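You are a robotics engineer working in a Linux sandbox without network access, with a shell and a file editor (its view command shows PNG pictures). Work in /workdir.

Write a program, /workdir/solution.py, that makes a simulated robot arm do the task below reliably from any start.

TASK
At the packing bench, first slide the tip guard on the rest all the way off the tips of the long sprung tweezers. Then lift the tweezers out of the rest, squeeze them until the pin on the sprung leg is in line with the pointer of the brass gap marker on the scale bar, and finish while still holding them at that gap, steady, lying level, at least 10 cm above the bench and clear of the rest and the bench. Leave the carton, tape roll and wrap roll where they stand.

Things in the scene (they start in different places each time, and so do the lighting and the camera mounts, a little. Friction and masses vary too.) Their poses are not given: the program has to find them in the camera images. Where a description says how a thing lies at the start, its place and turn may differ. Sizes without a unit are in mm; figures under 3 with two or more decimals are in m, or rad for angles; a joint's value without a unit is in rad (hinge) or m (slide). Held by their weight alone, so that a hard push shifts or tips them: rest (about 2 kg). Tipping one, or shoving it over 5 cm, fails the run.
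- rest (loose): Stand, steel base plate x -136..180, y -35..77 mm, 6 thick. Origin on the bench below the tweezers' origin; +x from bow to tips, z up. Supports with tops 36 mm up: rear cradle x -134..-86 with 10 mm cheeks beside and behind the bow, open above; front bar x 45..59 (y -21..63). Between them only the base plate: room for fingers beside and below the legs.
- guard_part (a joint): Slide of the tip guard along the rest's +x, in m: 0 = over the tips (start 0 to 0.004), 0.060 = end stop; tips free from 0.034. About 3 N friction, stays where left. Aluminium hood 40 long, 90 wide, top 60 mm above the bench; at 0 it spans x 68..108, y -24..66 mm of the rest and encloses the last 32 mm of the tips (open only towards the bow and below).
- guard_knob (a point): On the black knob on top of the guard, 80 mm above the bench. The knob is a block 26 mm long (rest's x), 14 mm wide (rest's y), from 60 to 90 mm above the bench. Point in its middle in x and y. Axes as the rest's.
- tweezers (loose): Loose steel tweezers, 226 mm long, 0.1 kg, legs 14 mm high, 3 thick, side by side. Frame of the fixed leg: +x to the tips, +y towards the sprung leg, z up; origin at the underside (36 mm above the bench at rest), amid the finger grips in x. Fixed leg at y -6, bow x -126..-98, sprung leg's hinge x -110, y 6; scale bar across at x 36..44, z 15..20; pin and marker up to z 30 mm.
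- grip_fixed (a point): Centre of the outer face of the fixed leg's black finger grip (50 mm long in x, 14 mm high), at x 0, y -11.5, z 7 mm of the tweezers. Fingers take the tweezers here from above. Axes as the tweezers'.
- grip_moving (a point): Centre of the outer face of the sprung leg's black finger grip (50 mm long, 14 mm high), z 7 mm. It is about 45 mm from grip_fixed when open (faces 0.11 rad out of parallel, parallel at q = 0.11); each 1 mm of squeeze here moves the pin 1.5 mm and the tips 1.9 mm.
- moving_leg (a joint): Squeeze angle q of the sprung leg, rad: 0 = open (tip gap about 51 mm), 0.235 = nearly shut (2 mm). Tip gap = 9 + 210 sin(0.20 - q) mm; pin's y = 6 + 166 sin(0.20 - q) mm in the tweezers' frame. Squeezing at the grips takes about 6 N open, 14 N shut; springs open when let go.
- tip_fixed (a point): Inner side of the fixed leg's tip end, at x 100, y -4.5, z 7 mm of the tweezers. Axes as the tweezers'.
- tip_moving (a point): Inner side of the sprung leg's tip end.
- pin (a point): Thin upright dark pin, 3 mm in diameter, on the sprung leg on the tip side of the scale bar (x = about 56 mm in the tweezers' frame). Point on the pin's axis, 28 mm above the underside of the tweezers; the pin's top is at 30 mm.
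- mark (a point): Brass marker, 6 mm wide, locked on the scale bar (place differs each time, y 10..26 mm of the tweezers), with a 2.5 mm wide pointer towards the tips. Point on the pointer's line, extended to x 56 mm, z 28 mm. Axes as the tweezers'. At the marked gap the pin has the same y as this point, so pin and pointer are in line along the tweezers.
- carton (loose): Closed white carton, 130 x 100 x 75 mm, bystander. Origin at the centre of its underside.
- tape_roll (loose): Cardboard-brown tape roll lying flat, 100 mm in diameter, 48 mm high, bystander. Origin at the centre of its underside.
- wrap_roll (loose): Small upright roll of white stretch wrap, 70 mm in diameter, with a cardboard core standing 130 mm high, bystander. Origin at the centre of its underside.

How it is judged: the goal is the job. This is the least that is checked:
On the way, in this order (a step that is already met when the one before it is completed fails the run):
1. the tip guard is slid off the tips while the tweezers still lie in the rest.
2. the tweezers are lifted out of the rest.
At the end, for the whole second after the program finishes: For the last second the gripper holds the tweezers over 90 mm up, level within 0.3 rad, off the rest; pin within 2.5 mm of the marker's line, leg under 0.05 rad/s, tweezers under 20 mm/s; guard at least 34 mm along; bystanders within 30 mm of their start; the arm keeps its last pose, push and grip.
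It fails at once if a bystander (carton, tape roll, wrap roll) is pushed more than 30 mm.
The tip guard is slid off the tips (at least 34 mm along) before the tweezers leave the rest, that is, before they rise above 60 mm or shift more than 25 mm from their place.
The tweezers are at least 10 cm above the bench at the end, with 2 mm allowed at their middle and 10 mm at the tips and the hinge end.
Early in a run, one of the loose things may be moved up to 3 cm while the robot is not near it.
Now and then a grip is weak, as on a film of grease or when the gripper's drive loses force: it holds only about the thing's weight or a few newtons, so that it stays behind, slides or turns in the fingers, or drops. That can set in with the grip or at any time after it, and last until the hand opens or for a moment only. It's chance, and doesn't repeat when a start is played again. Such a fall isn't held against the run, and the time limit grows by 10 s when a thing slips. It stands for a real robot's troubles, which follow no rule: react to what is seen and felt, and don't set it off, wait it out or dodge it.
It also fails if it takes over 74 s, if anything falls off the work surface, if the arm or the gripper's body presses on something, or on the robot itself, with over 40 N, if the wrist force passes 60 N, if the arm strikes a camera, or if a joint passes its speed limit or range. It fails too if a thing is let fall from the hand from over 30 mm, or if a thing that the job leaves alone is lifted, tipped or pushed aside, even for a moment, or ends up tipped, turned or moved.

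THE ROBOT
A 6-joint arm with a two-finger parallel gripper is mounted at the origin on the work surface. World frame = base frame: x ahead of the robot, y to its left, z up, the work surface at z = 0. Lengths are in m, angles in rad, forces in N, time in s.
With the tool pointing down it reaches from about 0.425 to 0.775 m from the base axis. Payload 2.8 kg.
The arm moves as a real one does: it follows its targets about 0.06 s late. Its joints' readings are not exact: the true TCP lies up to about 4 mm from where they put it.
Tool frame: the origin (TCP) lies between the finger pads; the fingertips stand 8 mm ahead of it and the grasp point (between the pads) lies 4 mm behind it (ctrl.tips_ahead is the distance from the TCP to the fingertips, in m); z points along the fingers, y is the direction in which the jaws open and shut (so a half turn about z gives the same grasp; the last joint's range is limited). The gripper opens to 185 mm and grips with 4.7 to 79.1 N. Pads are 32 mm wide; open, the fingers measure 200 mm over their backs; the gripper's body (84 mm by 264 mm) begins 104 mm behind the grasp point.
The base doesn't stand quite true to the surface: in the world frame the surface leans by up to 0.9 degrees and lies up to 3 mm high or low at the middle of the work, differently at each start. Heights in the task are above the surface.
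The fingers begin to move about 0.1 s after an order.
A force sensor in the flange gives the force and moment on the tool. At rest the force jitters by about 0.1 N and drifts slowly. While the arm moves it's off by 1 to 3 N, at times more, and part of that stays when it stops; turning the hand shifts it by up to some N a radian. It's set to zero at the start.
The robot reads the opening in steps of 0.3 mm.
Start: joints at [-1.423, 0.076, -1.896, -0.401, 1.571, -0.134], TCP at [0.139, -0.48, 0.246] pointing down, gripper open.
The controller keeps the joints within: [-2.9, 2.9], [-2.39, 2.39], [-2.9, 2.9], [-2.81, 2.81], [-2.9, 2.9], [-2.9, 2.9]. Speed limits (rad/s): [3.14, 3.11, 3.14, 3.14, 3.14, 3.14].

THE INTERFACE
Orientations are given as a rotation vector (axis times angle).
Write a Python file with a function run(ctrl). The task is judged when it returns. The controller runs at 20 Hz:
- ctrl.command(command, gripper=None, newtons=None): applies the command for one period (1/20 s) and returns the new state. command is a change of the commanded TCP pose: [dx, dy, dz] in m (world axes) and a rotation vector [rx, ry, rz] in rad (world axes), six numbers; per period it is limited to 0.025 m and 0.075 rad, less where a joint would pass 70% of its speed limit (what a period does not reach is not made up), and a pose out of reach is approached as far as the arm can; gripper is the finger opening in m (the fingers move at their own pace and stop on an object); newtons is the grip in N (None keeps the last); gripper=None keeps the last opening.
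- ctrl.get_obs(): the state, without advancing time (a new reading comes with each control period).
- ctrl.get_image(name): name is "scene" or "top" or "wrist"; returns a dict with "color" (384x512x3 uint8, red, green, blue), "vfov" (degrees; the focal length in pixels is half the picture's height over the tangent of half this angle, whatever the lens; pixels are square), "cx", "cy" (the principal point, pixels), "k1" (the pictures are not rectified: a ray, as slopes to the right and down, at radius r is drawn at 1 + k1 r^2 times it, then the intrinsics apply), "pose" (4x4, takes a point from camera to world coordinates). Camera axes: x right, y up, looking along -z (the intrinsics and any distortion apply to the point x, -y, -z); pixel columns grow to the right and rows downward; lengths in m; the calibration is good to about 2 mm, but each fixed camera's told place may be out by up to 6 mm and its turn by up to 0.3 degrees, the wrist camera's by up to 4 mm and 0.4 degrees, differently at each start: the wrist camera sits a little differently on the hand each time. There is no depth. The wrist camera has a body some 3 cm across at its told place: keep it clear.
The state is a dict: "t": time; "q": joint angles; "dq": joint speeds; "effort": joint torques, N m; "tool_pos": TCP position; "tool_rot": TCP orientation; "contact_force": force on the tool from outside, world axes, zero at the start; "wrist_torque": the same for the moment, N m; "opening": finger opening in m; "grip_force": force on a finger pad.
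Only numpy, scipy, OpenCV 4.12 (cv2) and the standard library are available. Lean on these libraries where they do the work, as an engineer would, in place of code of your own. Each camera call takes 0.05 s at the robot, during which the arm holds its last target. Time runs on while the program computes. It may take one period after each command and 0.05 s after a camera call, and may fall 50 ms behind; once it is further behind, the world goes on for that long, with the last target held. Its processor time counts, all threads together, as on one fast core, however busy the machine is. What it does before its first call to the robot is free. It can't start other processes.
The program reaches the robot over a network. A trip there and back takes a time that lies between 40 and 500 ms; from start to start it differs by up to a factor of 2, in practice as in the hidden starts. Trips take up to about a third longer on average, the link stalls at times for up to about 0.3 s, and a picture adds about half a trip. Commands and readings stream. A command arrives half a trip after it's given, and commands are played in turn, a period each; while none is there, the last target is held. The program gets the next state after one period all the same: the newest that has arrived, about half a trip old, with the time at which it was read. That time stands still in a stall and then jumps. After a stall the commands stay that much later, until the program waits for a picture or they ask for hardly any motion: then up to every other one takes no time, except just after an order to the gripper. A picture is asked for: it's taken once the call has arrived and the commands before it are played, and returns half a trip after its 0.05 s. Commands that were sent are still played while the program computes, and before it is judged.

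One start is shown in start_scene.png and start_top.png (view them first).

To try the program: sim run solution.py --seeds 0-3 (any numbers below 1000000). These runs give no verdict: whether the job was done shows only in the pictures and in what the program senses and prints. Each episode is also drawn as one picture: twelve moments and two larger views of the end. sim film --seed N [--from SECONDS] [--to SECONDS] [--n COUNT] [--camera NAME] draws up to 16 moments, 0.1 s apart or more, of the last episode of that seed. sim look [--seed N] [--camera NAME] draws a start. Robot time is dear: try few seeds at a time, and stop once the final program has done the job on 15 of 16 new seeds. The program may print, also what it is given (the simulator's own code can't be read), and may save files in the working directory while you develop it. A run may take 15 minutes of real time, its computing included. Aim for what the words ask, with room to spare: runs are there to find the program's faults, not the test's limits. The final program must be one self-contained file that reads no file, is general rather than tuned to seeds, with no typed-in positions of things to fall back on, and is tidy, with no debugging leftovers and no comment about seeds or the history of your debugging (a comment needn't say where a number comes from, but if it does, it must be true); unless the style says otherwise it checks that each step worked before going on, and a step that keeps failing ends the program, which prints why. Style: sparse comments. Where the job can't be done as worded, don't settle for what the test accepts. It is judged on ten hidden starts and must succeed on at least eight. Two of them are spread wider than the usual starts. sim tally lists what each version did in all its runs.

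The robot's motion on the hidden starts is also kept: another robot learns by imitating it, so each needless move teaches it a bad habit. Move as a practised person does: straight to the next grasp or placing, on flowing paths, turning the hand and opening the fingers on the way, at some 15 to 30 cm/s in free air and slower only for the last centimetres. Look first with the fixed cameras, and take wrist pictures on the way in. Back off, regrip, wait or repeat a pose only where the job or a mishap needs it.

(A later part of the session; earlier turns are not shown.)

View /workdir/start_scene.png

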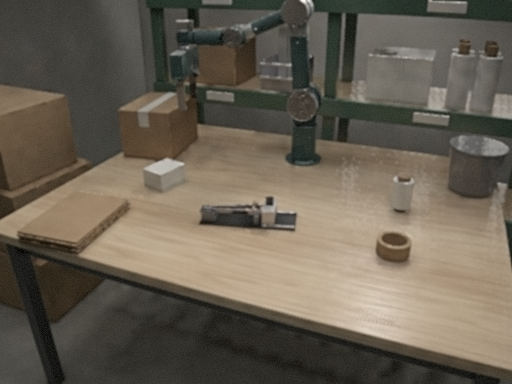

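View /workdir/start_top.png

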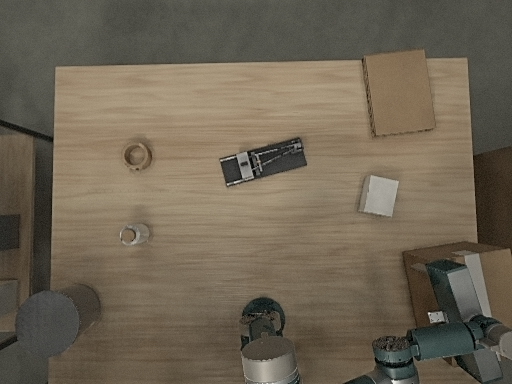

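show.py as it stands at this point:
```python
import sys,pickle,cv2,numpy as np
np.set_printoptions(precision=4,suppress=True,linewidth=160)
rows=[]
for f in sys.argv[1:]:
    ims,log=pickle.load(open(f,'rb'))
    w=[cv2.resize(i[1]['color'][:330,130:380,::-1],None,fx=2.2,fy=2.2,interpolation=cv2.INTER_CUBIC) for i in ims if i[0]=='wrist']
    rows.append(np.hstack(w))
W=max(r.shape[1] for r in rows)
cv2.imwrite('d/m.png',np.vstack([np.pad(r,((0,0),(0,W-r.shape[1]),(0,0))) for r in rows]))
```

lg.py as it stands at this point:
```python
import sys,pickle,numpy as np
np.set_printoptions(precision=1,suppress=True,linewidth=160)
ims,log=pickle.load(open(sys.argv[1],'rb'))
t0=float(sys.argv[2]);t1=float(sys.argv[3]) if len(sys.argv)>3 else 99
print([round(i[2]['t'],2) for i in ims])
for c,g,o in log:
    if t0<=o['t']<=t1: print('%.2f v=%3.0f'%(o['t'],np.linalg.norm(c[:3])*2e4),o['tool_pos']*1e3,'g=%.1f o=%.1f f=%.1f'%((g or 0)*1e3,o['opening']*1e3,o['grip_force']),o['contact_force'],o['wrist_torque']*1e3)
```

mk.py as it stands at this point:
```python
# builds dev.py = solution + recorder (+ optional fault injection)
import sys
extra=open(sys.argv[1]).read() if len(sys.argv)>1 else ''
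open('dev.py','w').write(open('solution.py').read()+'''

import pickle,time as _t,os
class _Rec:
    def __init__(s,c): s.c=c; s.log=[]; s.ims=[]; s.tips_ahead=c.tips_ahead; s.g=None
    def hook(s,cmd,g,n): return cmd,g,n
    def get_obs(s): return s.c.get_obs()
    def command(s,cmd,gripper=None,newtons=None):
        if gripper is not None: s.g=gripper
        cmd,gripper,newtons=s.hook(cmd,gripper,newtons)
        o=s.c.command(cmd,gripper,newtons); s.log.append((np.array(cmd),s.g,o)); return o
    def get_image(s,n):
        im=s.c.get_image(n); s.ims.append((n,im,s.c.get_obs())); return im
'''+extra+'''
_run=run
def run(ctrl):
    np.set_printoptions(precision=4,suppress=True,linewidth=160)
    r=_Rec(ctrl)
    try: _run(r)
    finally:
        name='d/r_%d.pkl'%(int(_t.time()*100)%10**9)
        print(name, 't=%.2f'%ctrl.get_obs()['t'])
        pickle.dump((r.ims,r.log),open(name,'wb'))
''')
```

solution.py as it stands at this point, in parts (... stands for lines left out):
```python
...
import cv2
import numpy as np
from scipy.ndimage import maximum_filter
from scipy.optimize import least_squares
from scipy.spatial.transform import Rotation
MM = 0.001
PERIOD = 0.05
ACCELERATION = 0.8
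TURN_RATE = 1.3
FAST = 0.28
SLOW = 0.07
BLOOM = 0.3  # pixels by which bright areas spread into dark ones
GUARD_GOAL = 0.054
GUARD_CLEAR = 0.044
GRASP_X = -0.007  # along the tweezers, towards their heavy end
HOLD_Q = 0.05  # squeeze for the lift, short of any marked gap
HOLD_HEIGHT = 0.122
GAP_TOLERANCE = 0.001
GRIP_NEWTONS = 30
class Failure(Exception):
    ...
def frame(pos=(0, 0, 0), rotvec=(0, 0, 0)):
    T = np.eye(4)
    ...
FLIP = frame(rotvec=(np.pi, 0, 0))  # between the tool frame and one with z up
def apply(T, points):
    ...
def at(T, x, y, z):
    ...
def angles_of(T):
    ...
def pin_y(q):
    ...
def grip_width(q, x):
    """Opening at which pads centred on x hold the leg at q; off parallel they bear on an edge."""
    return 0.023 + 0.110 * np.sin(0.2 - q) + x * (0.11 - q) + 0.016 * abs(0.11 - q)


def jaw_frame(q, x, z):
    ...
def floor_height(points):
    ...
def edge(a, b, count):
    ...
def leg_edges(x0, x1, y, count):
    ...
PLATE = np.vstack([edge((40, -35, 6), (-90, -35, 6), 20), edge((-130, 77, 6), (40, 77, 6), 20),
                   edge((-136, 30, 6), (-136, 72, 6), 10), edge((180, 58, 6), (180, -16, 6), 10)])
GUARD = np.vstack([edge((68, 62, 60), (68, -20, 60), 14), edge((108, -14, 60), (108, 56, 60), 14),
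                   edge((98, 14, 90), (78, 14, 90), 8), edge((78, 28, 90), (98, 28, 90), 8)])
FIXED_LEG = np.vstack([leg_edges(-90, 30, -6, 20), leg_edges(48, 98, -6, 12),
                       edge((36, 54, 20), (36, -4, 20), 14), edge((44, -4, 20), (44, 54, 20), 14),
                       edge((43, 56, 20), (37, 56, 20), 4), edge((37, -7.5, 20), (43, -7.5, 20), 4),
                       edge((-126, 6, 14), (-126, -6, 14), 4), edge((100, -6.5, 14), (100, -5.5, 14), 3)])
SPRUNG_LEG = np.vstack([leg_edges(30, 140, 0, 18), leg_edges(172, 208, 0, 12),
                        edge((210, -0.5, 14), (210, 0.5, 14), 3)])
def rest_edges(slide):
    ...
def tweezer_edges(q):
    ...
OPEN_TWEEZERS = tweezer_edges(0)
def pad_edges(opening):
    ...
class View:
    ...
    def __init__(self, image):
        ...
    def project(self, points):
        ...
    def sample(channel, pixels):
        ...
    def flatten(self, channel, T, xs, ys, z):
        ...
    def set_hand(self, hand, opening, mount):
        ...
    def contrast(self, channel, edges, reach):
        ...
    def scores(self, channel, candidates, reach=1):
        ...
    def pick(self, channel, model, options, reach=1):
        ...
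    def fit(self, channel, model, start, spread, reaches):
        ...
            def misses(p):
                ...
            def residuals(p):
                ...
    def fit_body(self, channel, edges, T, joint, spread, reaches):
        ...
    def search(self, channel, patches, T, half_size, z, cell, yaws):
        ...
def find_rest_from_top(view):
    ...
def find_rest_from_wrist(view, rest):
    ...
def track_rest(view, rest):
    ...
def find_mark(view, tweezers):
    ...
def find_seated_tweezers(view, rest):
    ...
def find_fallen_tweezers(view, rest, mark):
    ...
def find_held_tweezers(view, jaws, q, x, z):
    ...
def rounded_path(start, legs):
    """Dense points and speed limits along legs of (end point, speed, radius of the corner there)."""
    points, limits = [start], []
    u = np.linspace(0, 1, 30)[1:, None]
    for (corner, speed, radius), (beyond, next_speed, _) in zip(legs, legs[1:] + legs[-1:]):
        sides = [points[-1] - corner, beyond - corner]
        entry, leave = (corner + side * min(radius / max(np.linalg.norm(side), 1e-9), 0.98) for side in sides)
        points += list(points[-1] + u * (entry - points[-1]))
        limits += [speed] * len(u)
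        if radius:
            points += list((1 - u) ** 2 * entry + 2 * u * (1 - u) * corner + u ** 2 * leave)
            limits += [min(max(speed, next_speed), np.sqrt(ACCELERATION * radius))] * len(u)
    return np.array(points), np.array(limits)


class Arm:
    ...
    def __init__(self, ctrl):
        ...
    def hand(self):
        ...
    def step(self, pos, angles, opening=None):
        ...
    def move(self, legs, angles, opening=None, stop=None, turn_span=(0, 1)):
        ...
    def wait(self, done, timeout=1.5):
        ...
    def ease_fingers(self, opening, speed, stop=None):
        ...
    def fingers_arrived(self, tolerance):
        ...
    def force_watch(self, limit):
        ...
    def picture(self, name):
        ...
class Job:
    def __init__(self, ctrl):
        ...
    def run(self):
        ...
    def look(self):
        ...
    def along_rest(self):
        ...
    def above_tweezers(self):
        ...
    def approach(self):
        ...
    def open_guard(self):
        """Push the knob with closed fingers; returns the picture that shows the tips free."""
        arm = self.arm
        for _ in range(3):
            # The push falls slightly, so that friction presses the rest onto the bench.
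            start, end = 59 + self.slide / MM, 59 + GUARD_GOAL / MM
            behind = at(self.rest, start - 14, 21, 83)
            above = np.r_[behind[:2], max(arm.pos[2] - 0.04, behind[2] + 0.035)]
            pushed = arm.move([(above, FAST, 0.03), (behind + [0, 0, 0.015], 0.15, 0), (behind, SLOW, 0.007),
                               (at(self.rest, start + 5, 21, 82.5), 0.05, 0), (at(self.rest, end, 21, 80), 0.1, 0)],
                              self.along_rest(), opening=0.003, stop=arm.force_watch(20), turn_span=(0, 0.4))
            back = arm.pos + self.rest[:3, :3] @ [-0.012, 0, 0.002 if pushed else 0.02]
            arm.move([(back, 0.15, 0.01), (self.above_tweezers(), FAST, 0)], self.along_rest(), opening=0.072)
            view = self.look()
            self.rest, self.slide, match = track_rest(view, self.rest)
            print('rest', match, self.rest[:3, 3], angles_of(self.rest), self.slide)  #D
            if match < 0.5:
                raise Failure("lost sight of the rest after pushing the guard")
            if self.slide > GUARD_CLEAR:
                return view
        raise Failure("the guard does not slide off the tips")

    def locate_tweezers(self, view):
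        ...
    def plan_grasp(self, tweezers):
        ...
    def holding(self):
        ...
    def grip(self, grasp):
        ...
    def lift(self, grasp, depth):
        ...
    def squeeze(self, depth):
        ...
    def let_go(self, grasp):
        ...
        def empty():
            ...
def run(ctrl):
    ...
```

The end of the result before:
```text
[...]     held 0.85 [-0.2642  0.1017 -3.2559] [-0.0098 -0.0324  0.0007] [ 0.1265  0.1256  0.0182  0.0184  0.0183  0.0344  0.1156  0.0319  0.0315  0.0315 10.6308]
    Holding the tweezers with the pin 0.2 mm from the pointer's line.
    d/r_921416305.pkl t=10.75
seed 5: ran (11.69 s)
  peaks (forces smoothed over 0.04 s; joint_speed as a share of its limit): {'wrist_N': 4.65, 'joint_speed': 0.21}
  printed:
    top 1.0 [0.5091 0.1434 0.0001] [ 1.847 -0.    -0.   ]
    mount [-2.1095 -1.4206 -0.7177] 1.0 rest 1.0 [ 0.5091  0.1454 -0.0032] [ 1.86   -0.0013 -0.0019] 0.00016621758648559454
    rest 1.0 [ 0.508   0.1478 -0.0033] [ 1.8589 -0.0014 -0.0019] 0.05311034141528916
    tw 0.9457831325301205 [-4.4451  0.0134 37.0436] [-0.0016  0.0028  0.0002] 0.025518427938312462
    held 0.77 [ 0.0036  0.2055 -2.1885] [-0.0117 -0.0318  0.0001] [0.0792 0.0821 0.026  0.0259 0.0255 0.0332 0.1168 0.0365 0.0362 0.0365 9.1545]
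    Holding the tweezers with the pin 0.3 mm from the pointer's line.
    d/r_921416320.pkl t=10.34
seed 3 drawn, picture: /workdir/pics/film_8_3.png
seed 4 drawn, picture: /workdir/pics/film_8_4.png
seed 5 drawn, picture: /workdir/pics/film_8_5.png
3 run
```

```bash
cd /workdir; python3 show.py d/r_921416239.pkl d/r_921416305.pkl d/r_921416320.pkl; python3 lg.py d/r_921416305.pkl 3.4
```

View /workdir/d/m.png

```text
[0.2, 3.67, 7.03, 10.75]
3.40 v= 11 [563.1 118.1 177.5] g=120.0 o=120.0 f=0.0 [9.5 3.4 0.2] [ 195.7 -277.7  106.8]
3.73 v=  7 [568.3 127.5 176.3] g=3.0 o=120.0 f=0.0 [8.3 2.  0.4] [  83.7 -246.5   91.7]
3.77 v= 27 [568.4 127.5 176.4] g=3.0 o=120.0 f=0.0 [7.8 2.3 0.4] [  87.3 -242.9   90.4]
3.83 v= 60 [568.6 127.7 176.4] g=3.0 o=120.0 f=0.0 [8.2 2.6 0.3] [  84.8 -252.1   93.8]
3.88 v=100 [568.7 127.7 176.3] g=3.0 o=120.0 f=0.0 [7.7 2.8 0.1] [  99.9 -242.1   98.6]
3.92 v=131 [569.  127.7 176. ] g=3.0 o=119.7 f=0.0 [7.5 2.5 0.1] [ 100.4 -212.4   98.4]
3.97 v=150 [569.9 127.8 175.6] g=3.0 o=116.0 f=0.0 [7.1 1.8 0.2] [  90.1 -183.4   88.9]
3.97 v=155 [569.9 127.8 175.6] g=3.0 o=116.0 f=0.0 [7.1 1.8 0.2] [  90.1 -183.4   88.9]
3.97 v=155 [569.9 127.8 175.6] g=3.0 o=116.0 f=0.0 [7.1 1.8 0.2] [  90.1 -183.4   88.9]
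3.97 v=155 [569.9 127.8 175.6] g=3.0 o=116.0 f=0.0 [7.1 1.8 0.2] [  90.1 -183.4   88.9]
3.97 v=155 [569.9 127.8 175.6] g=3.0 o=116.0 f=0.0 [7.1 1.8 0.2] [  90.1 -183.4   88.9]
4.22 v=154 [571.7 131.3 159. ] g=3.0 o=70.3 f=0.0 [ 8.2  2.1 -0.4] [  73.1 -182.1  104.8]
4.27 v=143 [571.9 131.4 159.1] g=3.0 o=62.3 f=0.0 [ 8.6  2.2 -0.3] [  84.  -252.2  105.4]
4.33 v=119 [573.9 132.2 159.5] g=3.0 o=51.3 f=0.0 [8.1 1.2 2.5] [  36.5 -234.4  103.9]
4.37 v= 92 [575.8 133.6 156.7] g=3.0 o=43.6 f=0.0 [8.2 2.6 2.5] [  80.  -287.1   92.5]
4.42 v= 74 [576.5 135.4 147.8] g=3.0 o=32.5 f=0.0 [9.  2.  1.6] [ 109.2 -264.2   94.4]
4.47 v= 70 [576.3 136.6 138.7] g=3.0 o=23.3 f=0.0 [ 7.7  2.9 -0.5] [  97.8 -245.9   93.1]
4.53 v= 70 [576.2 137.5 129.9] g=3.0 o=13.8 f=0.0 [ 8.5  3.1 -0.2] [ 109.2 -241.6   94.5]
4.58 v= 69 [576.3 138.2 121.7] g=3.0 o=6.8 f=0.0 [ 8.4  4.2 -0.2] [ 114.4 -256.9  103.3]
4.62 v= 64 [576.4 138.5 115.2] g=3.0 o=4.6 f=0.0 [ 8.5  3.  -0.4] [  97.2 -263.4   91.7]
4.67 v= 58 [576.3 138.6 106.8] g=3.0 o=3.4 f=0.0 [ 9.3  3.1 -0.3] [ 113.5 -269.   107.7]
4.71 v= 51 [576.  138.6 102.6] g=3.0 o=3.4 f=0.0 [ 8.8  2.3 -0.6] [  93.1 -262.8  107. ]
4.78 v= 50 [575.7 138.6  96.1] g=3.0 o=3.1 f=0.0 [8.6 1.9 0.1] [  92.5 -245.6   98.7]
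4.82 v= 50 [575.8 138.6  93.2] g=3.0 o=3.1 f=0.0 [8.6 2.  1.2] [  85.3 -250.4   93.2]
4.88 v= 54 [576.1 138.7  89.6] g=3.0 o=3.1 f=0.0 [8.9 3.1 1.4] [  69.3 -258.4   99.9]
4.92 v= 69 [576.3 139.5  86.5] g=3.0 o=3.1 f=0.0 [8.1 2.2 0.9] [  45.2 -245.8   91.8]
4.97 v= 86 [575.7 141.3  83.1] g=3.0 o=3.1 f=0.0 [8.1 1.8 0.1] [  47.2 -282.4   90.7]
5.03 v= 98 [574.8 143.9  80.3] g=3.0 o=3.1 f=0.0 [ 7.4  2.8 -1.6] [  81.8 -174.9  101.2]
5.07 v=100 [575.7 146.4  80.1] g=3.0 o=3.1 f=0.0 [ 7.1  3.3 -1.8] [  91.7 -192.9  101.3]
5.12 v=100 [578.3 149.8  81.4] g=3.0 o=3.1 f=0.0 [ 8.1  2.8 -0.8] [ 109.5 -257.5   91.3]
5.17 v=100 [579.7 152.   82.3] g=3.0 o=3.1 f=1.0 [7.8 3.4 0.1] [-63.2  21.7 113. ]
5.22 v=100 [580.7 154.6  82.3] g=3.0 o=3.1 f=1.6 [ 7.4 -1.2 -1.3] [-694.1   60.6   95.7]
5.27 v= 95 [581.5 156.7  82.2] g=3.0 o=3.1 f=1.6 [ 6.  -1.3  1.2] [-558.2  382.6  119. ]
5.33 v= 76 [583.1 160.6  82.2] g=3.0 o=3.1 f=1.6 [ 4.5 -0.7  1.8] [-491.9  522.2  129.4]
5.38 v= 48 [584.8 164.8  82. ] g=3.0 o=3.1 f=1.6 [3.7 0.1 2.4] [-483.6  483.2  123.5]
5.42 v= 19 [586.4 168.8  81.9] g=3.0 o=3.1 f=1.6 [4.8 0.  1.9] [-480.8  420.8  126.4]
5.47 v=  6 [588.7 174.5  81.7] g=3.0 o=3.1 f=1.6 [ 6.3 -1.2  1.7] [-522.1  275.3  119.5]
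5.53 v=  7 [590.6 179.4  81.4] g=72.0 o=3.1 f=1.6 [ 6.2 -0.9  1.7] [-575.2  155.9  105.1]
5.58 v= 27 [592.4 184.1  81.2] g=72.0 o=3.1 f=1.6 [ 7.5 -0.6  2.9] [-601.2   24.5  101.9]
5.62 v= 56 [594.1 188.8  80.8] g=72.0 o=3.1 f=1.6 [ 7.3 -0.6  2.9] [-611.9  -66.6   92.1]
5.67 v= 79 [595.6 193.   80.5] g=72.0 o=3.1 f=1.6 [ 8.  -1.   3.9] [-586.6 -133.2   87.6]
5.71 v= 89 [596.5 195.3  80.3] g=72.0 o=3.1 f=1.5 [ 8.2 -0.3  4. ] [-563.3 -174.3   88. ]
5.78 v= 89 [597.4 198.1  80. ] g=72.0 o=3.1 f=1.5 [ 7.7 -0.6  2.9] [-578.3 -268.1   75.1]
5.83 v= 96 [597.4 198.7  79.8] g=72.0 o=3.1 f=1.5 [ 8.5 -0.8  2.2] [-642.4 -341.1   70.7]
5.88 v=115 [597.3 198.7  79.7] g=72.0 o=3.1 f=0.8 [8.1 0.2 0.6] [-377.8 -349.8   82.3]
5.92 v=148 [597.3 198.8  79.6] g=72.0 o=4.3 f=0.8 [ 7.1  0.7 -0.3] [-248.4  -31.7   98.9]
5.97 v=187 [596.6 198.5  79.3] g=72.0 o=10.7 f=0.0 [ 9.4  3.  -0.3] [ 209.9 -319.3   95.5]
6.02 v=227 [595.1 196.8  79. ] g=72.0 o=17.5 f=0.0 [9.3 3.8 0.3] [ 221.9 -320.5   97.4]
6.08 v=258 [592.5 192.3  79.1] g=72.0 o=27.9 f=0.0 [ 8.4  3.2 -0.9] [ 140.1 -252.9   99.3]
6.12 v=269 [590.9 187.6  80.5] g=72.0 o=37.1 f=0.0 [ 7.5  2.5 -1.5] [ 114.1 -235.9   94.8]
6.17 v=253 [590.  183.6  82.2] g=72.0 o=45.1 f=0.0 [ 8.1  3.1 -1.6] [ 114.1 -264.9  104.4]
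6.22 v=220 [589.1 178.5  84.8] g=72.0 o=54.3 f=0.0 [ 9.   3.7 -0.3] [ 137.4 -266.2   98.8]
6.27 v=180 [588.4 172.8  87.9] g=72.0 o=63.9 f=0.0 [ 7.9  2.9 -1. ] [ 163.5 -274.3   99.7]
6.32 v=140 [587.4 165.7  91.6] g=72.0 o=69.1 f=0.0 [ 7.6  3.1 -0.6] [ 181.6 -264.3   93.8]
6.37 v= 94 [586.1 157.   96.2] g=72.0 o=70.9 f=0.0 [ 7.8  4.1 -0.2] [ 187.  -294.7   86.2]
6.42 v= 61 [583.8 146.6 101.1] g=72.0 o=71.5 f=0.0 [ 9.6  3.3 -1. ] [ 169.7 -288.9   91.8]
6.47 v= 27 [580.5 132.9 107.3] g=72.0 o=71.8 f=0.0 [ 7.9  1.4 -1.5] [ 126.  -249.2   97.4]
6.52 v= 13 [578.2 122.9 112. ] g=72.0 o=71.8 f=0.0 [ 8.6  3.6 -0.1] [  89.  -235.    99.8]
6.56 v=  0 [576.  113.3 116.6] g=72.0 o=71.8 f=0.0 [8.8 3.  0.4] [  35.3 -219.9   96. ]
7.08 v=  7 [567.   80.4 130.3] g=72.0 o=72.1 f=0.0 [8.5 2.5 0.3] [ 104.1 -258.1  104.8]
7.12 v= 27 [566.9  80.4 130.2] g=72.0 o=72.1 f=0.0 [ 8.5  2.5 -0.1] [ 102.1 -266.5   96.8]
7.17 v= 60 [566.9  80.4 130.2] g=72.0 o=72.1 f=0.0 [8.5 2.5 0.1] [  96.  -259.8  101.1]
7.22 v= 98 [566.9  80.4 130.2] g=72.0 o=72.1 f=0.0 [8.6 2.5 0.2] [ 100.3 -267.1   98. ]
7.28 v=126 [566.8  80.4 130.2] g=72.0 o=72.1 f=0.0 [8.8 2.7 0.9] [ 112.7 -286.1  101.7]
7.32 v=139 [566.5  80.3 129.5] g=72.0 o=72.1 f=0.0 [8.6 2.4 1.3] [  91.4 -227.8  112.6]
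7.38 v=141 [567.2  80.2 127.2] g=72.0 o=72.1 f=0.0 [7.9 2.3 1.4] [ 114.3 -254.7  102.9]
7.42 v=141 [567.9  80.  122.9] g=72.0 o=72.1 f=0.0 [8.3 2.7 2. ] [  69.8 -278.9   90.6]
7.47 v=141 [567.9  80.1 117.5] g=72.0 o=72.1 f=0.0 [8.6 3.  1.5] [  80.8 -270.    91.1]
7.53 v=141 [567.6  80.4 108.6] g=72.0 o=72.1 f=0.0 [8.6 2.2 1.1] [  92.  -259.8   97.3]
7.57 v=138 [567.4  80.6 102. ] g=72.0 o=72.1 f=0.0 [8.1 2.1 1.2] [  94.3 -252.8   98.4]
7.62 v=122 [567.2  80.9  93.1] g=72.0 o=72.1 f=0.0 [8.5 3.  0.7] [  83.7 -269.8  102.2]
7.67 v= 99 [567.2  81.   85.8] g=72.0 o=72.1 f=0.0 [8.9 3.6 1. ] [  98.  -259.5   94.7]
7.72 v= 78 [567.2  81.1  79.9] g=72.0 o=72.1 f=0.0 [8.6 2.6 1.2] [ 112.4 -274.2  100.3]
7.77 v= 70 [567.   81.1  73. ] g=72.0 o=72.1 f=0.0 [8.7 1.6 0.3] [ 116.6 -264.8  104. ]
7.82 v= 70 [566.8  81.1  67. ] g=72.0 o=72.1 f=0.0 [ 9.1  2.  -0.1] [ 108.1 -276.3  104.2]
7.88 v= 70 [566.7  81.1  60.9] g=72.0 o=72.1 f=0.0 [9.7 2.9 0.1] [ 105.2 -277.8   98.8]
7.92 v= 70 [566.6  81.1  57.3] g=72.0 o=72.1 f=0.0 [8.4 4.  0. ] [ 111.8 -241.2  100.8]
7.97 v= 67 [567.   81.2  53.3] g=72.0 o=72.1 f=0.0 [ 7.7  3.1 -0.7] [  98.  -250.9   98. ]
8.03 v= 52 [567.4  81.4  50.3] g=72.0 o=72.1 f=0.0 [8.  2.9 1. ] [ 103.6 -270.4  106.5]
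8.06 v= 29 [567.7  81.6  48.3] g=72.0 o=72.1 f=0.0 [8.7 2.5 0.5] [ 109.8 -268.4   96.3]
8.12 v=  9 [567.9  81.9  43.8] g=72.0 o=72.1 f=0.0 [8.3 2.  0.3] [ 110.3 -272.5   91.3]
8.17 v=  1 [567.8  82.1  40.9] g=72.0 o=72.1 f=0.0 [8.4 1.6 0.3] [ 113.5 -282.3   99.4]
8.22 v=  0 [567.4  82.1  37.1] g=64.7 o=72.1 f=0.0 [8.8 3.  0.1] [ 134.4 -274.6  101. ]
8.28 v=  0 [567.   82.2  34.9] g=57.3 o=72.1 f=0.0 [ 8.3  3.2 -0.3] [ 115.2 -259.2  106.4]
8.32 v=  0 [566.9  82.3  34. ] g=50.0 o=72.1 f=0.0 [7.8 3.1 0. ] [ 105.5 -233.2   96.8]
8.37 v=  0 [567.1  82.4  34.1] g=48.3 o=72.1 f=0.0 [8.1 3.  0.8] [ 114.2 -282.2   95.3]
8.42 v=  0 [567.2  82.4  34.2] g=46.7 o=72.1 f=0.0 [8.  2.8 0.5] [ 108.9 -264.5  102.5]
8.47 v=  0 [567.1  82.5  34.2] g=45.0 o=68.5 f=0.0 [8.2 2.9 0.4] [ 111.4 -263.3   95.2]
8.52 v=  0 [567.1  82.5  34.2] g=43.3 o=63.2 f=0.0 [7.8 3.  0.4] [ 116.7 -250.1  107.8]
8.57 v=  0 [567.1  82.5  34.2] g=41.6 o=55.3 f=0.0 [8.2 2.8 0.3] [ 113.4 -265.7  100.5]
8.62 v=  0 [567.1  82.5  34.2] g=40.0 o=50.7 f=0.0 [8.3 2.6 0.3] [  83.5 -264.4  104.1]
8.68 v=  0 [567.1  82.5  34.2] g=40.0 o=48.2 f=0.0 [7.8 2.5 0.4] [ 101.2 -244.5   98. ]
8.72 v=  0 [567.1  82.5  34.2] g=40.0 o=46.4 f=0.0 [8.  2.9 0.2] [ 128.1 -247.6   93.5]
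8.77 v=  0 [567.1  82.5  34.2] g=40.0 o=44.5 f=6.1 [8.1 2.8 0.2] [ 122.6 -299.    99.8]
8.82 v=  0 [567.1  82.5  34.2] g=40.0 o=42.7 f=6.8 [8.4 2.4 0.3] [ 101.5 -289.9  111.6]
8.88 v=  0 [567.1  82.5  34.2] g=40.0 o=41.1 f=7.6 [8.4 2.3 0.1] [  97.3 -301.   108.2]
8.93 v=  7 [567.1  82.5  34.2] g=40.0 o=40.5 f=7.8 [8.4 2.5 0.3] [  96.2 -318.3  104.8]
8.97 v= 23 [567.1  82.5  34.2] g=40.0 o=40.2 f=7.9 [8.3 2.4 0.3] [  98.6 -310.1  102. ]
9.03 v= 40 [567.1  82.5  34.2] g=40.0 o=40.2 f=7.9 [8.2 2.8 0.2] [  99.9 -315.6  101.8]
9.07 v= 49 [567.1  82.5  34.2] g=40.0 o=40.2 f=7.9 [ 8.5  2.3 -0.2] [  94.6 -320.3  105.4]
9.12 v= 50 [567.2  82.5  34.4] g=40.0 o=40.2 f=7.8 [ 8.2  2.1 -0.7] [ 111.5 -240.2   96.7]
9.18 v= 53 [567.7  82.5  35.8] g=40.0 o=40.2 f=7.8 [ 8.1  2.9 -0.5] [ 142.  -315.6   94. ]
9.22 v= 67 [567.4  82.5  37.4] g=40.0 o=40.2 f=7.8 [ 9.1  2.2 -0.9] [ 143.5 -283.9   93.9]
9.27 v= 94 [566.7  82.5  39. ] g=40.0 o=40.2 f=7.8 [ 8.8  2.  -1.9] [ 125.5 -253.9   85.3]
9.32 v=130 [566.   82.5  41.8] g=40.0 o=40.2 f=7.8 [ 7.9  2.6 -1.2] [ 137.9 -229.3   96. ]
9.37 v=156 [565.8  82.5  44.2] g=40.0 o=40.2 f=7.8 [ 8.2  2.7 -1.5] [ 132.6 -242.1   93.9]
9.43 v=169 [566.   82.5  48.1] g=40.0 o=40.2 f=7.8 [ 8.3  3.4 -1.9] [ 140.1 -271.4  103.6]
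9.47 v=170 [566.   82.5  52.4] g=40.0 o=40.2 f=7.8 [ 9.2  3.1 -1.7] [ 127.7 -277.6  100.4]
9.52 v=170 [565.9  82.5  57.1] g=40.0 o=40.2 f=7.8 [ 9.3  1.9 -2.5] [ 127.  -280.2   98.5]
9.57 v=164 [565.9  82.5  64.3] g=40.0 o=40.2 f=7.8 [ 7.6  1.8 -1.6] [ 115.1 -259.6   98.9]
9.62 v=145 [566.2  82.5  72.9] g=40.0 o=40.2 f=7.8 [ 8.5  1.9 -1.8] [ 126.3 -250.    90.5]
9.67 v=111 [566.6  82.5  82. ] g=40.0 o=40.2 f=7.8 [ 8.7  2.7 -0.5] [ 148.5 -272.6  102. ]
9.72 v= 70 [566.9  82.5  92.6] g=40.0 o=40.2 f=7.8 [ 7.9  3.  -0.6] [ 141.9 -260.7   96.5]
9.77 v= 36 [567.   82.5  99.8] g=40.0 o=40.2 f=7.8 [ 7.6  2.7 -0.2] [ 137.2 -230.8  100.1]
9.82 v= 14 [567.4  82.7 109.1] g=40.0 o=40.2 f=7.8 [ 7.9  1.6 -0.6] [ 127.8 -238.2   99.5]
9.87 v=  3 [567.8  82.8 114.7] g=40.0 o=40.2 f=7.8 [7.1 1.7 0.3] [ 132.8 -233.4   93.9]
9.93 v=  0 [568.2  83.1 120.2] g=38.8 o=40.2 f=7.8 [8.3 2.6 0.5] [ 148.4 -242.9   95.2]
9.97 v=  0 [568.3  83.3 122.4] g=37.6 o=40.2 f=7.8 [8.4 2.3 0.3] [ 137.7 -275.9  101.4]
10.02 v=  0 [568.   83.5 122.6] g=36.4 o=40.2 f=7.8 [ 8.3  2.3 -1.1] [ 145.  -253.6   99. ]
10.07 v=  0 [567.5  83.6 122.1] g=35.2 o=40.2 f=7.8 [ 7.8  2.7 -1.8] [ 142.8 -225.   101.9]
10.12 v=  0 [567.4  83.7 122.1] g=33.9 o=40.2 f=7.8 [ 8.2  2.8 -1.7] [ 132.3 -254.5  100.5]
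10.17 v=  0 [567.4  83.7 122.1] g=32.7 o=39.6 f=8.1 [ 8.2  2.7 -1.5] [ 133.9 -255.7   99.5]
10.22 v=  0 [567.4  83.8 122.1] g=31.5 o=38.4 f=8.5 [ 8.2  2.7 -1.6] [ 135.3 -247.1  105.9]
10.27 v=  0 [567.4  83.8 122.1] g=31.5 o=37.5 f=8.8 [ 8.   2.9 -1.5] [ 135.2 -237.9  100.1]
10.32 v=  0 [567.4  83.5 122.1] g=31.5 o=36.2 f=9.2 [ 8.1  2.8 -1.6] [ 127.  -244.6   98. ]
10.38 v=  0 [567.5  83.3 122.1] g=31.5 o=34.7 f=9.6 [ 7.9  2.7 -1.4] [ 131.  -236.5  101.3]
10.43 v=  0 [567.5  83.1 122. ] g=31.5 o=33.8 f=10.0 [ 7.7  2.7 -1.4] [ 114.9 -221.9   93. ]
10.47 v=  0 [567.6  82.9 122. ] g=31.5 o=32.5 f=10.4 [ 7.7  2.5 -0.9] [ 114.7 -251.3   93.3]
```

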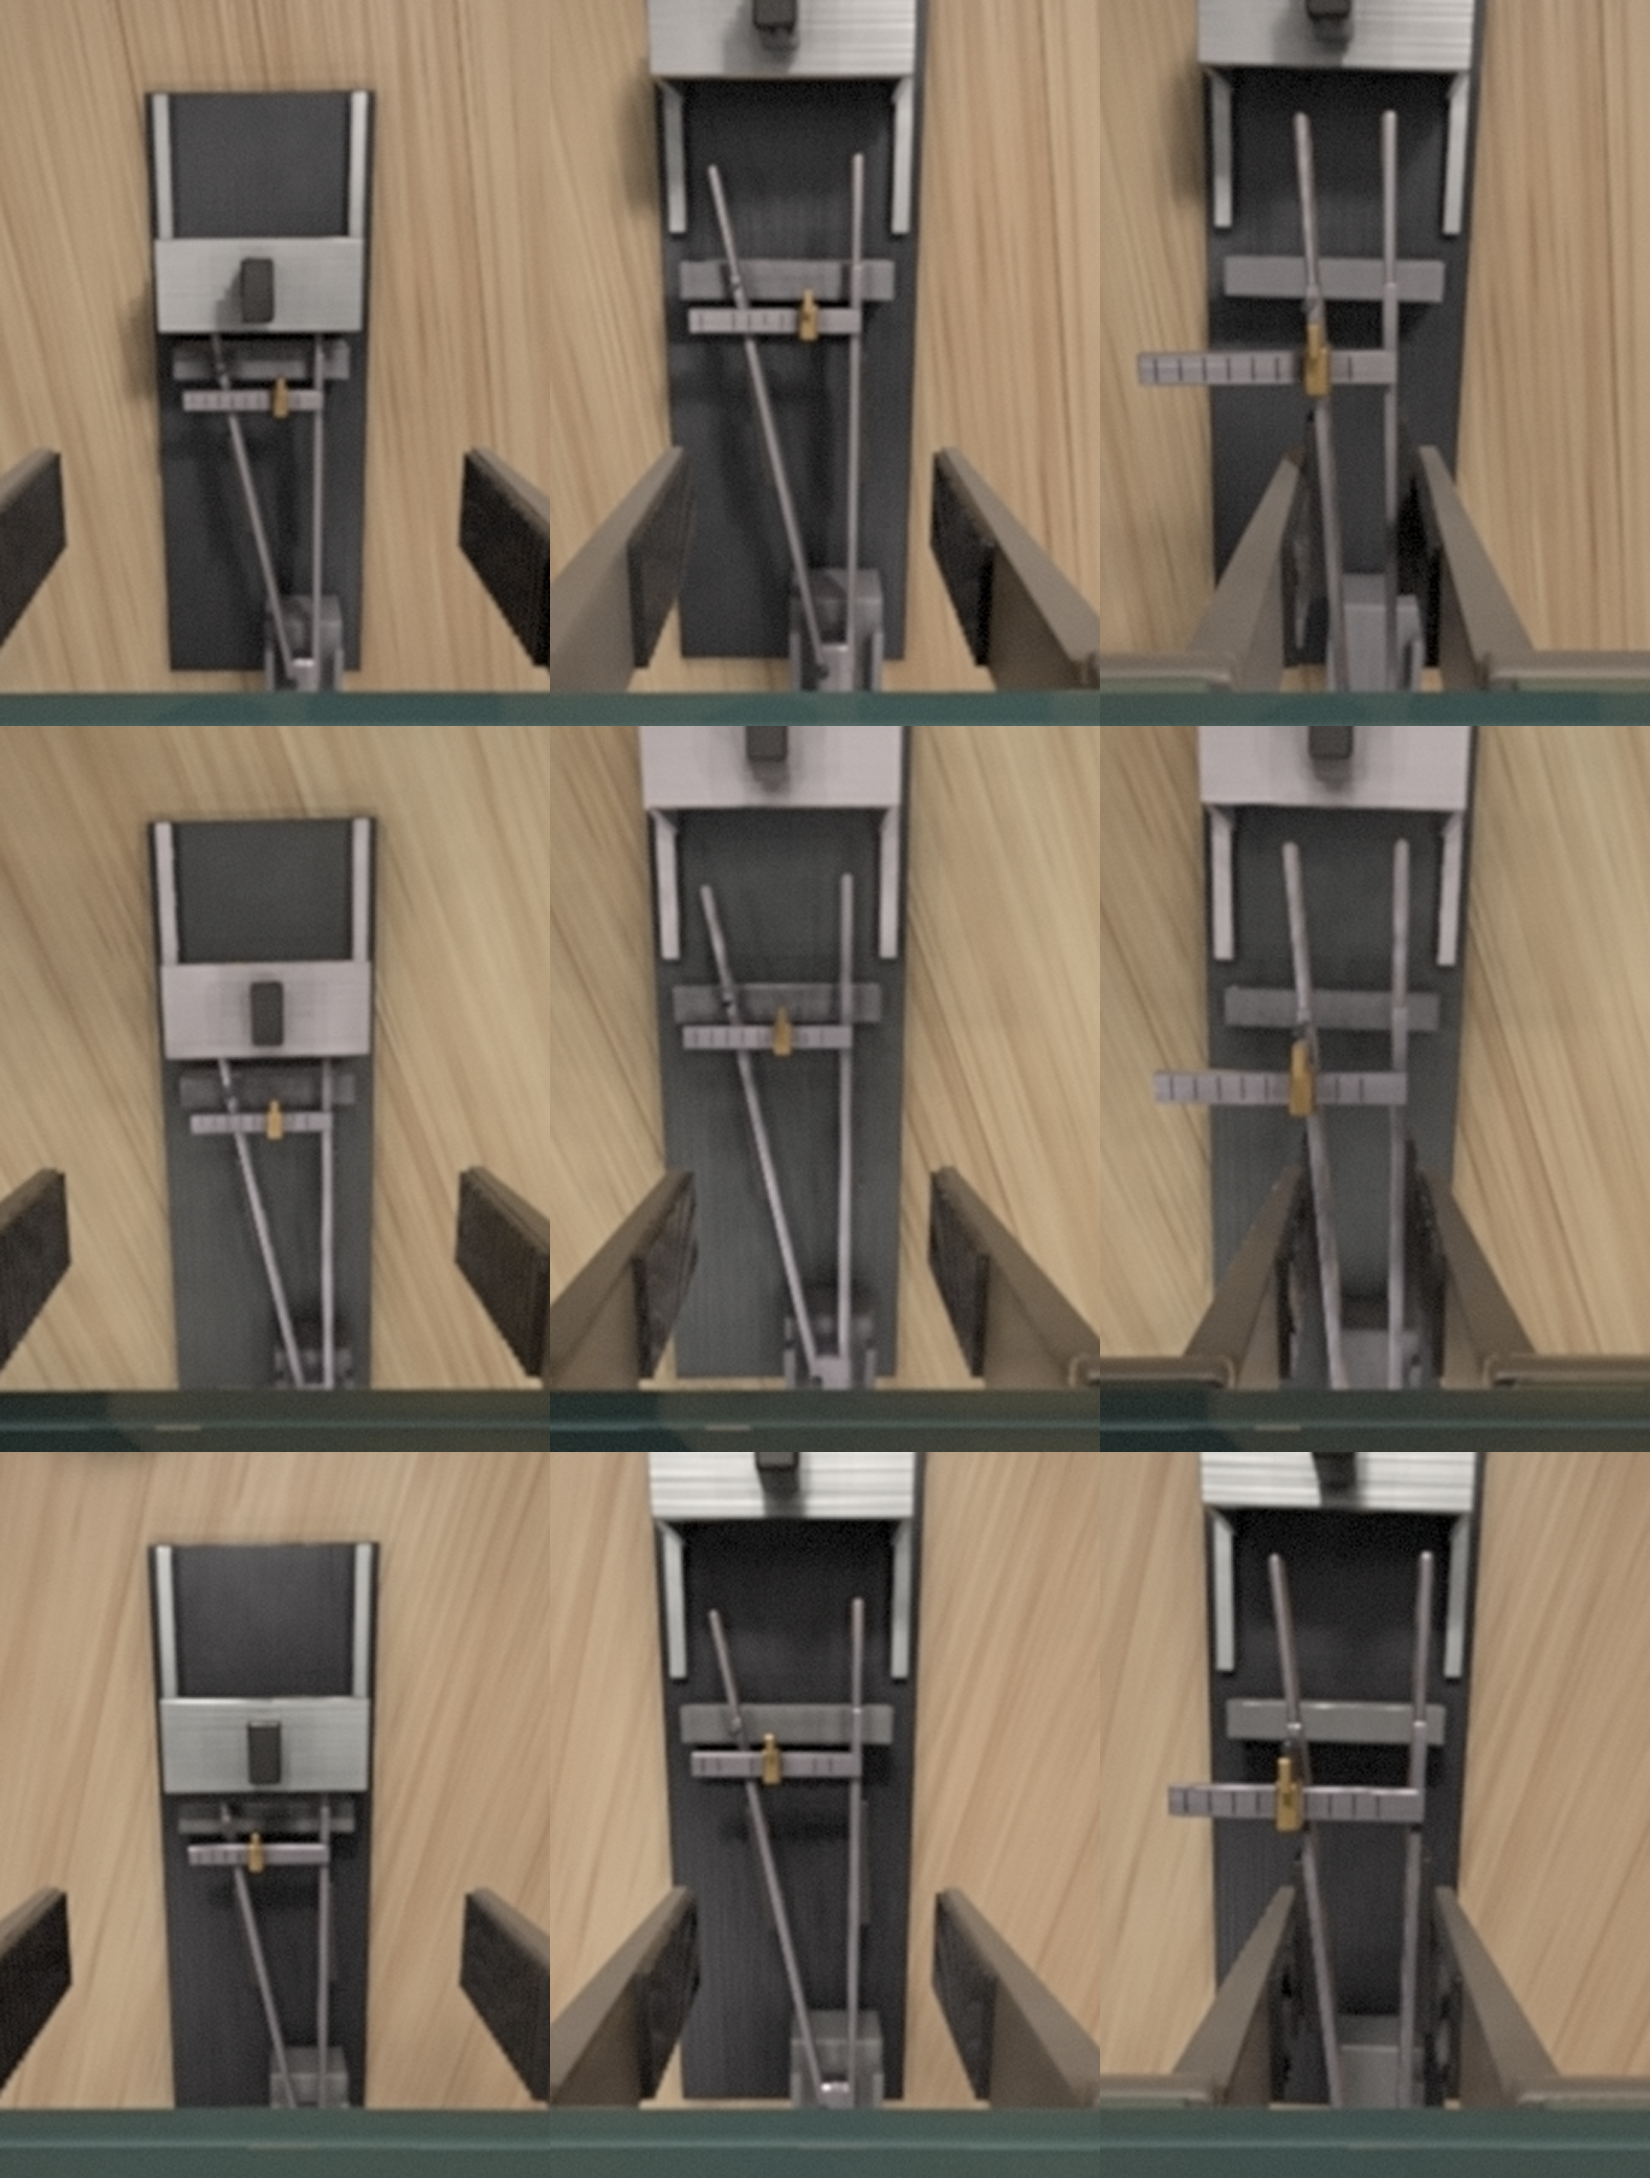

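```bash
cd /workdir; python3 - <<'E'
s=open('solution.py').read()
s=s.replace('''            limits += [min(max(speed, next_speed), np.sqrt(ACCELERATION * radius))] * len(u)
''','''            a, b = corner - entry, leave - corner
            tangent = (1 - u) * a + u * b
            curvature = np.linalg.norm(np.cross(a, b)) / (2 * np.linalg.norm(tangent, axis=1) ** 3 + 1e-15)
            limits += list(np.minimum(max(speed, next_speed), np.sqrt(ACCELERATION / (curvature + 1e-6))))
''')
s=s.replace("return 0.023 + 0.110","return 0.0228 + 0.110")
s=s.replace("start - 14, 21, 83)","start - 14, 21, 84.5)").replace("start + 5, 21, 82.5)","start + 5, 21, 84)").replace("end, 21, 80)","end, 21, 81.5)")
s=s.replace("(behind + [0, 0, 0.015], 0.15, 0)","(behind + [0, 0, 0.015], FAST, 0)")
open('solution.py','w').write(s)
E
cat > inj.py <<'E'
import json
_plan=json.load(open('plan.json')); _mode=_plan.pop(0); json.dump(_plan,open('plan.json','w'))
def _hook(s,cmd,g,n):
    # mode: [rise in mm after the grip at which the fingers open, periods open, opening, extra periods of delay]
    s.z=getattr(s,'z',0)+cmd[2]
    if not hasattr(s,'z0'):
        if s.log and s.log[-1][2]['grip_force']>5 and s.log[-1][2]['opening']>0.03: s.z0=s.z; s.k=0
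        return cmd,g,n
    if s.k or s.z-s.z0>=_mode[0]/1000:
        s.k+=1
        if _mode[3]<s.k<=_mode[3]+_mode[1]: return cmd,_mode[2],n
        if s.k==_mode[3]+_mode[1]+1: print('injected',_mode); return cmd,s.g,n
    return cmd,g,n
_Rec.hook=_hook
E
echo '[[80,5,0.056,3],[45,5,0.052,0],[80,3,0.050,4]]' > plan.json; python3 mk.py inj.py; for s in 6 7 8; do sim run dev.py --seeds $s; done
```

```text
seed 6: ran (30.76 s, 0.82 s of it while the program computed)
  peaks (forces smoothed over 0.04 s; joint_speed as a share of its limit): {'wrist_N': 4.64, 'joint_speed': 0.28}
  printed:
    top 0.9423076923076923 [ 0.5254 -0.047   0.0002] [ 1.3405 -0.     -0.    ]
    mount [ 1.6549 -1.2475  2.9822] 1.0 rest 0.9807692307692307 [ 0.5265 -0.0433 -0.    ] [1.3472 0.0002 0.0034] 0.0032491622443371194
    rest 1.0 [ 0.5262 -0.0427  0.0001] [1.3477 0.0003 0.004 ] 0.054535877004557504
    tw 0.9698795180722891 [ 1.9732  0.4722 35.9116] [0.0021 0.0037 0.0001] 0.011913709656673412
    injected [80, 5, 0.056, 3]
    Taking the tweezers again: the grip gave way in the squeeze
    tw 0.9760479041916168 [ 3.4871 -4.4618 35.5979] [-0.0521  0.0026 -0.    ] 0.011722422104932231
    held 0.88 [-0.903  -0.0237  0.6693] [-0.0176  0.0072  0.0013] [ 0.159   0.1644  0.0128  0.0116  0.0119  0.0054  0.1229  0.0282  0.028   0.0284 12.3318]
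    held 0.69 [  1.256   -0.1946 -10.8106] [-0.017  -0.1411  0.    ] [ 0.1644  0.1652  0.0119  0.0119  0.0118  0.1429  0.095   0.0276  0.0274  0.028  12.9425]
    Taking the tweezers again: they slid or turned in the fingers
    tw 0.9221556886227545 [ 2.9734 -7.856  36.4733] [-0.0772  0.0005  0.0003] 0.011951817454103876
    held 0.67 [  0.9312  -0.5029 -11.5314] [-0.0173 -0.1341 -0.0009] [ 0.1598  0.1652  0.0127  0.0119  0.0118  0.1356  0.0951  0.0282  0.0279  0.0284 12.5705]
    Taking the tweezers again: they slid or turned in the fingers
    tw 0.4470588235294118 [ 10.3878 -39.1301 -21.4768] [-0.2087 -0.0038 -0.0134] 0.0071523327914076555
    tw 0.5647058823529412 [ -0.0167 -27.3113 -19.883 ] [-0.1972  0.1962  0.4224] 0.011234337115753142
    tw 0.7 [  1.7931 -19.6534  17.9054] [-0.1749  0.2125  0.6434] 0.014804104964224265
    Stopped: the tweezers lie where the fingers cannot get round them
    d/r_921421673.pkl t=29.38
seed 6 drawn, picture: /workdir/pics/film_9_6.png
1 run
seed 7: ran (28.65 s, 1.28 s of it while the program computed)
  peaks (forces smoothed over 0.04 s; joint_speed as a share of its limit): {'wrist_N': 4.75, 'joint_speed': 0.26}
  printed:
    top 0.9903846153846154 [0.5466 0.1613 0.0002] [ 1.5797 -0.     -0.    ]
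    mount [1.2379 0.645  1.5018] 1.0 rest 0.8404255319148937 [0.5487 0.1641 0.001 ] [ 1.5886  0.0022 -0.0065] 0.002925519919449984
    rest 0.9666666666666667 [0.5481 0.1658 0.0009] [ 1.5874  0.002  -0.0071] 0.05269366455686462
    tw 0.9518072289156626 [-2.8714  0.4895 35.1141] [-0.0041  0.0033 -0.0012] 0.018026615545316555
    Taking the tweezers again: the grip gave way in the lift
    injected [45, 5, 0.052, 0]
    tw 0.9096385542168675 [-1.8525 -7.5008 34.2583] [-0.0684  0.016   0.0034] 0.018535337537306965
    held 0.59 [ 1.1066 -0.2558 -6.4925] [-0.0236 -0.1136  0.    ] [ 0.1234  0.1275  0.0187  0.0183  0.018   0.1154  0.1027  0.0313  0.0312  0.0315 10.8452]
    Taking the tweezers again: they slid or turned in the fingers
    tw 0.927710843373494 [ -2.6213 -11.7906  35.1475] [-0.0995  0.008  -0.007 ] 0.0181295342791674
    held 0.38 [ 2.0371 -1.9419 -0.6637] [-0.034   0.1162  0.0006] [ 0.1361  0.1275  0.0166  0.0042  0.018   0.1143  0.11    0.0313  0.0312  0.0304 11.1221]
    Taking the tweezers again: they slid or turned in the fingers
    tw 0.3588235294117647 [ -4.1255 -29.9018   7.2549] [-0.3002 -0.0755  0.0047] 0.011198622053660161
    tw 0.32941176470588235 [ -3.3935 -30.689   -5.1938] [-0.2982 -0.0873  0.0104] 0.011030754716664605
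    tw 0.3941176470588235 [ 73.1116 -18.333  -15.1539] [ 2.9695  0.0039 -0.0528] 0.02605353959920882
    Stopped: the tweezers are not to be seen lying upright
    d/r_921424158.pkl t=27.30
seed 7 drawn, picture: /workdir/pics/film_10_7.png
1 run
seed 8: ran (15.99 s, 0.05 s of it while the program computed)
  peaks (forces smoothed over 0.04 s; joint_speed as a share of its limit): {'wrist_N': 4.8, 'joint_speed': 0.31}
  printed:
    top 0.9326923076923077 [0.5024 0.0498 0.0002] [ 1.9219 -0.      0.    ]
    mount [1.6798 1.5152 0.5166] 1.0 rest 1.0 [ 0.5032  0.0551 -0.0029] [ 1.9353 -0.0004 -0.0033] 0.0012133691748541693
    rest 1.0 [ 0.5025  0.0556 -0.0025] [ 1.9366 -0.0002 -0.0032] 0.053387333624627054
    tw 0.9578313253012049 [ 1.2206  0.2716 35.9266] [-0.0007  0.0039  0.0004] 0.01664067679451542
    injected [80, 3, 0.05, 4]
    Taking the tweezers again: the grip gave way in the squeeze
    tw 0.9698795180722891 [ 2.4344 -2.1065 36.0207] [-0.0135  0.0046  0.0002] 0.016935275103583464
    held 0.79 [-0.7913 -0.4406  1.6431] [-0.024   0.0098  0.0007] [ 0.1378  0.1359  0.0163  0.0171  0.0166  0.0081  0.1236  0.0307  0.0304  0.0303 11.0787]
    Holding the tweezers with the pin 0.5 mm from the pointer's line.
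    d/r_921425566.pkl t=14.65
seed 8 drawn, picture: /workdir/pics/film_11_8.png
1 run
```

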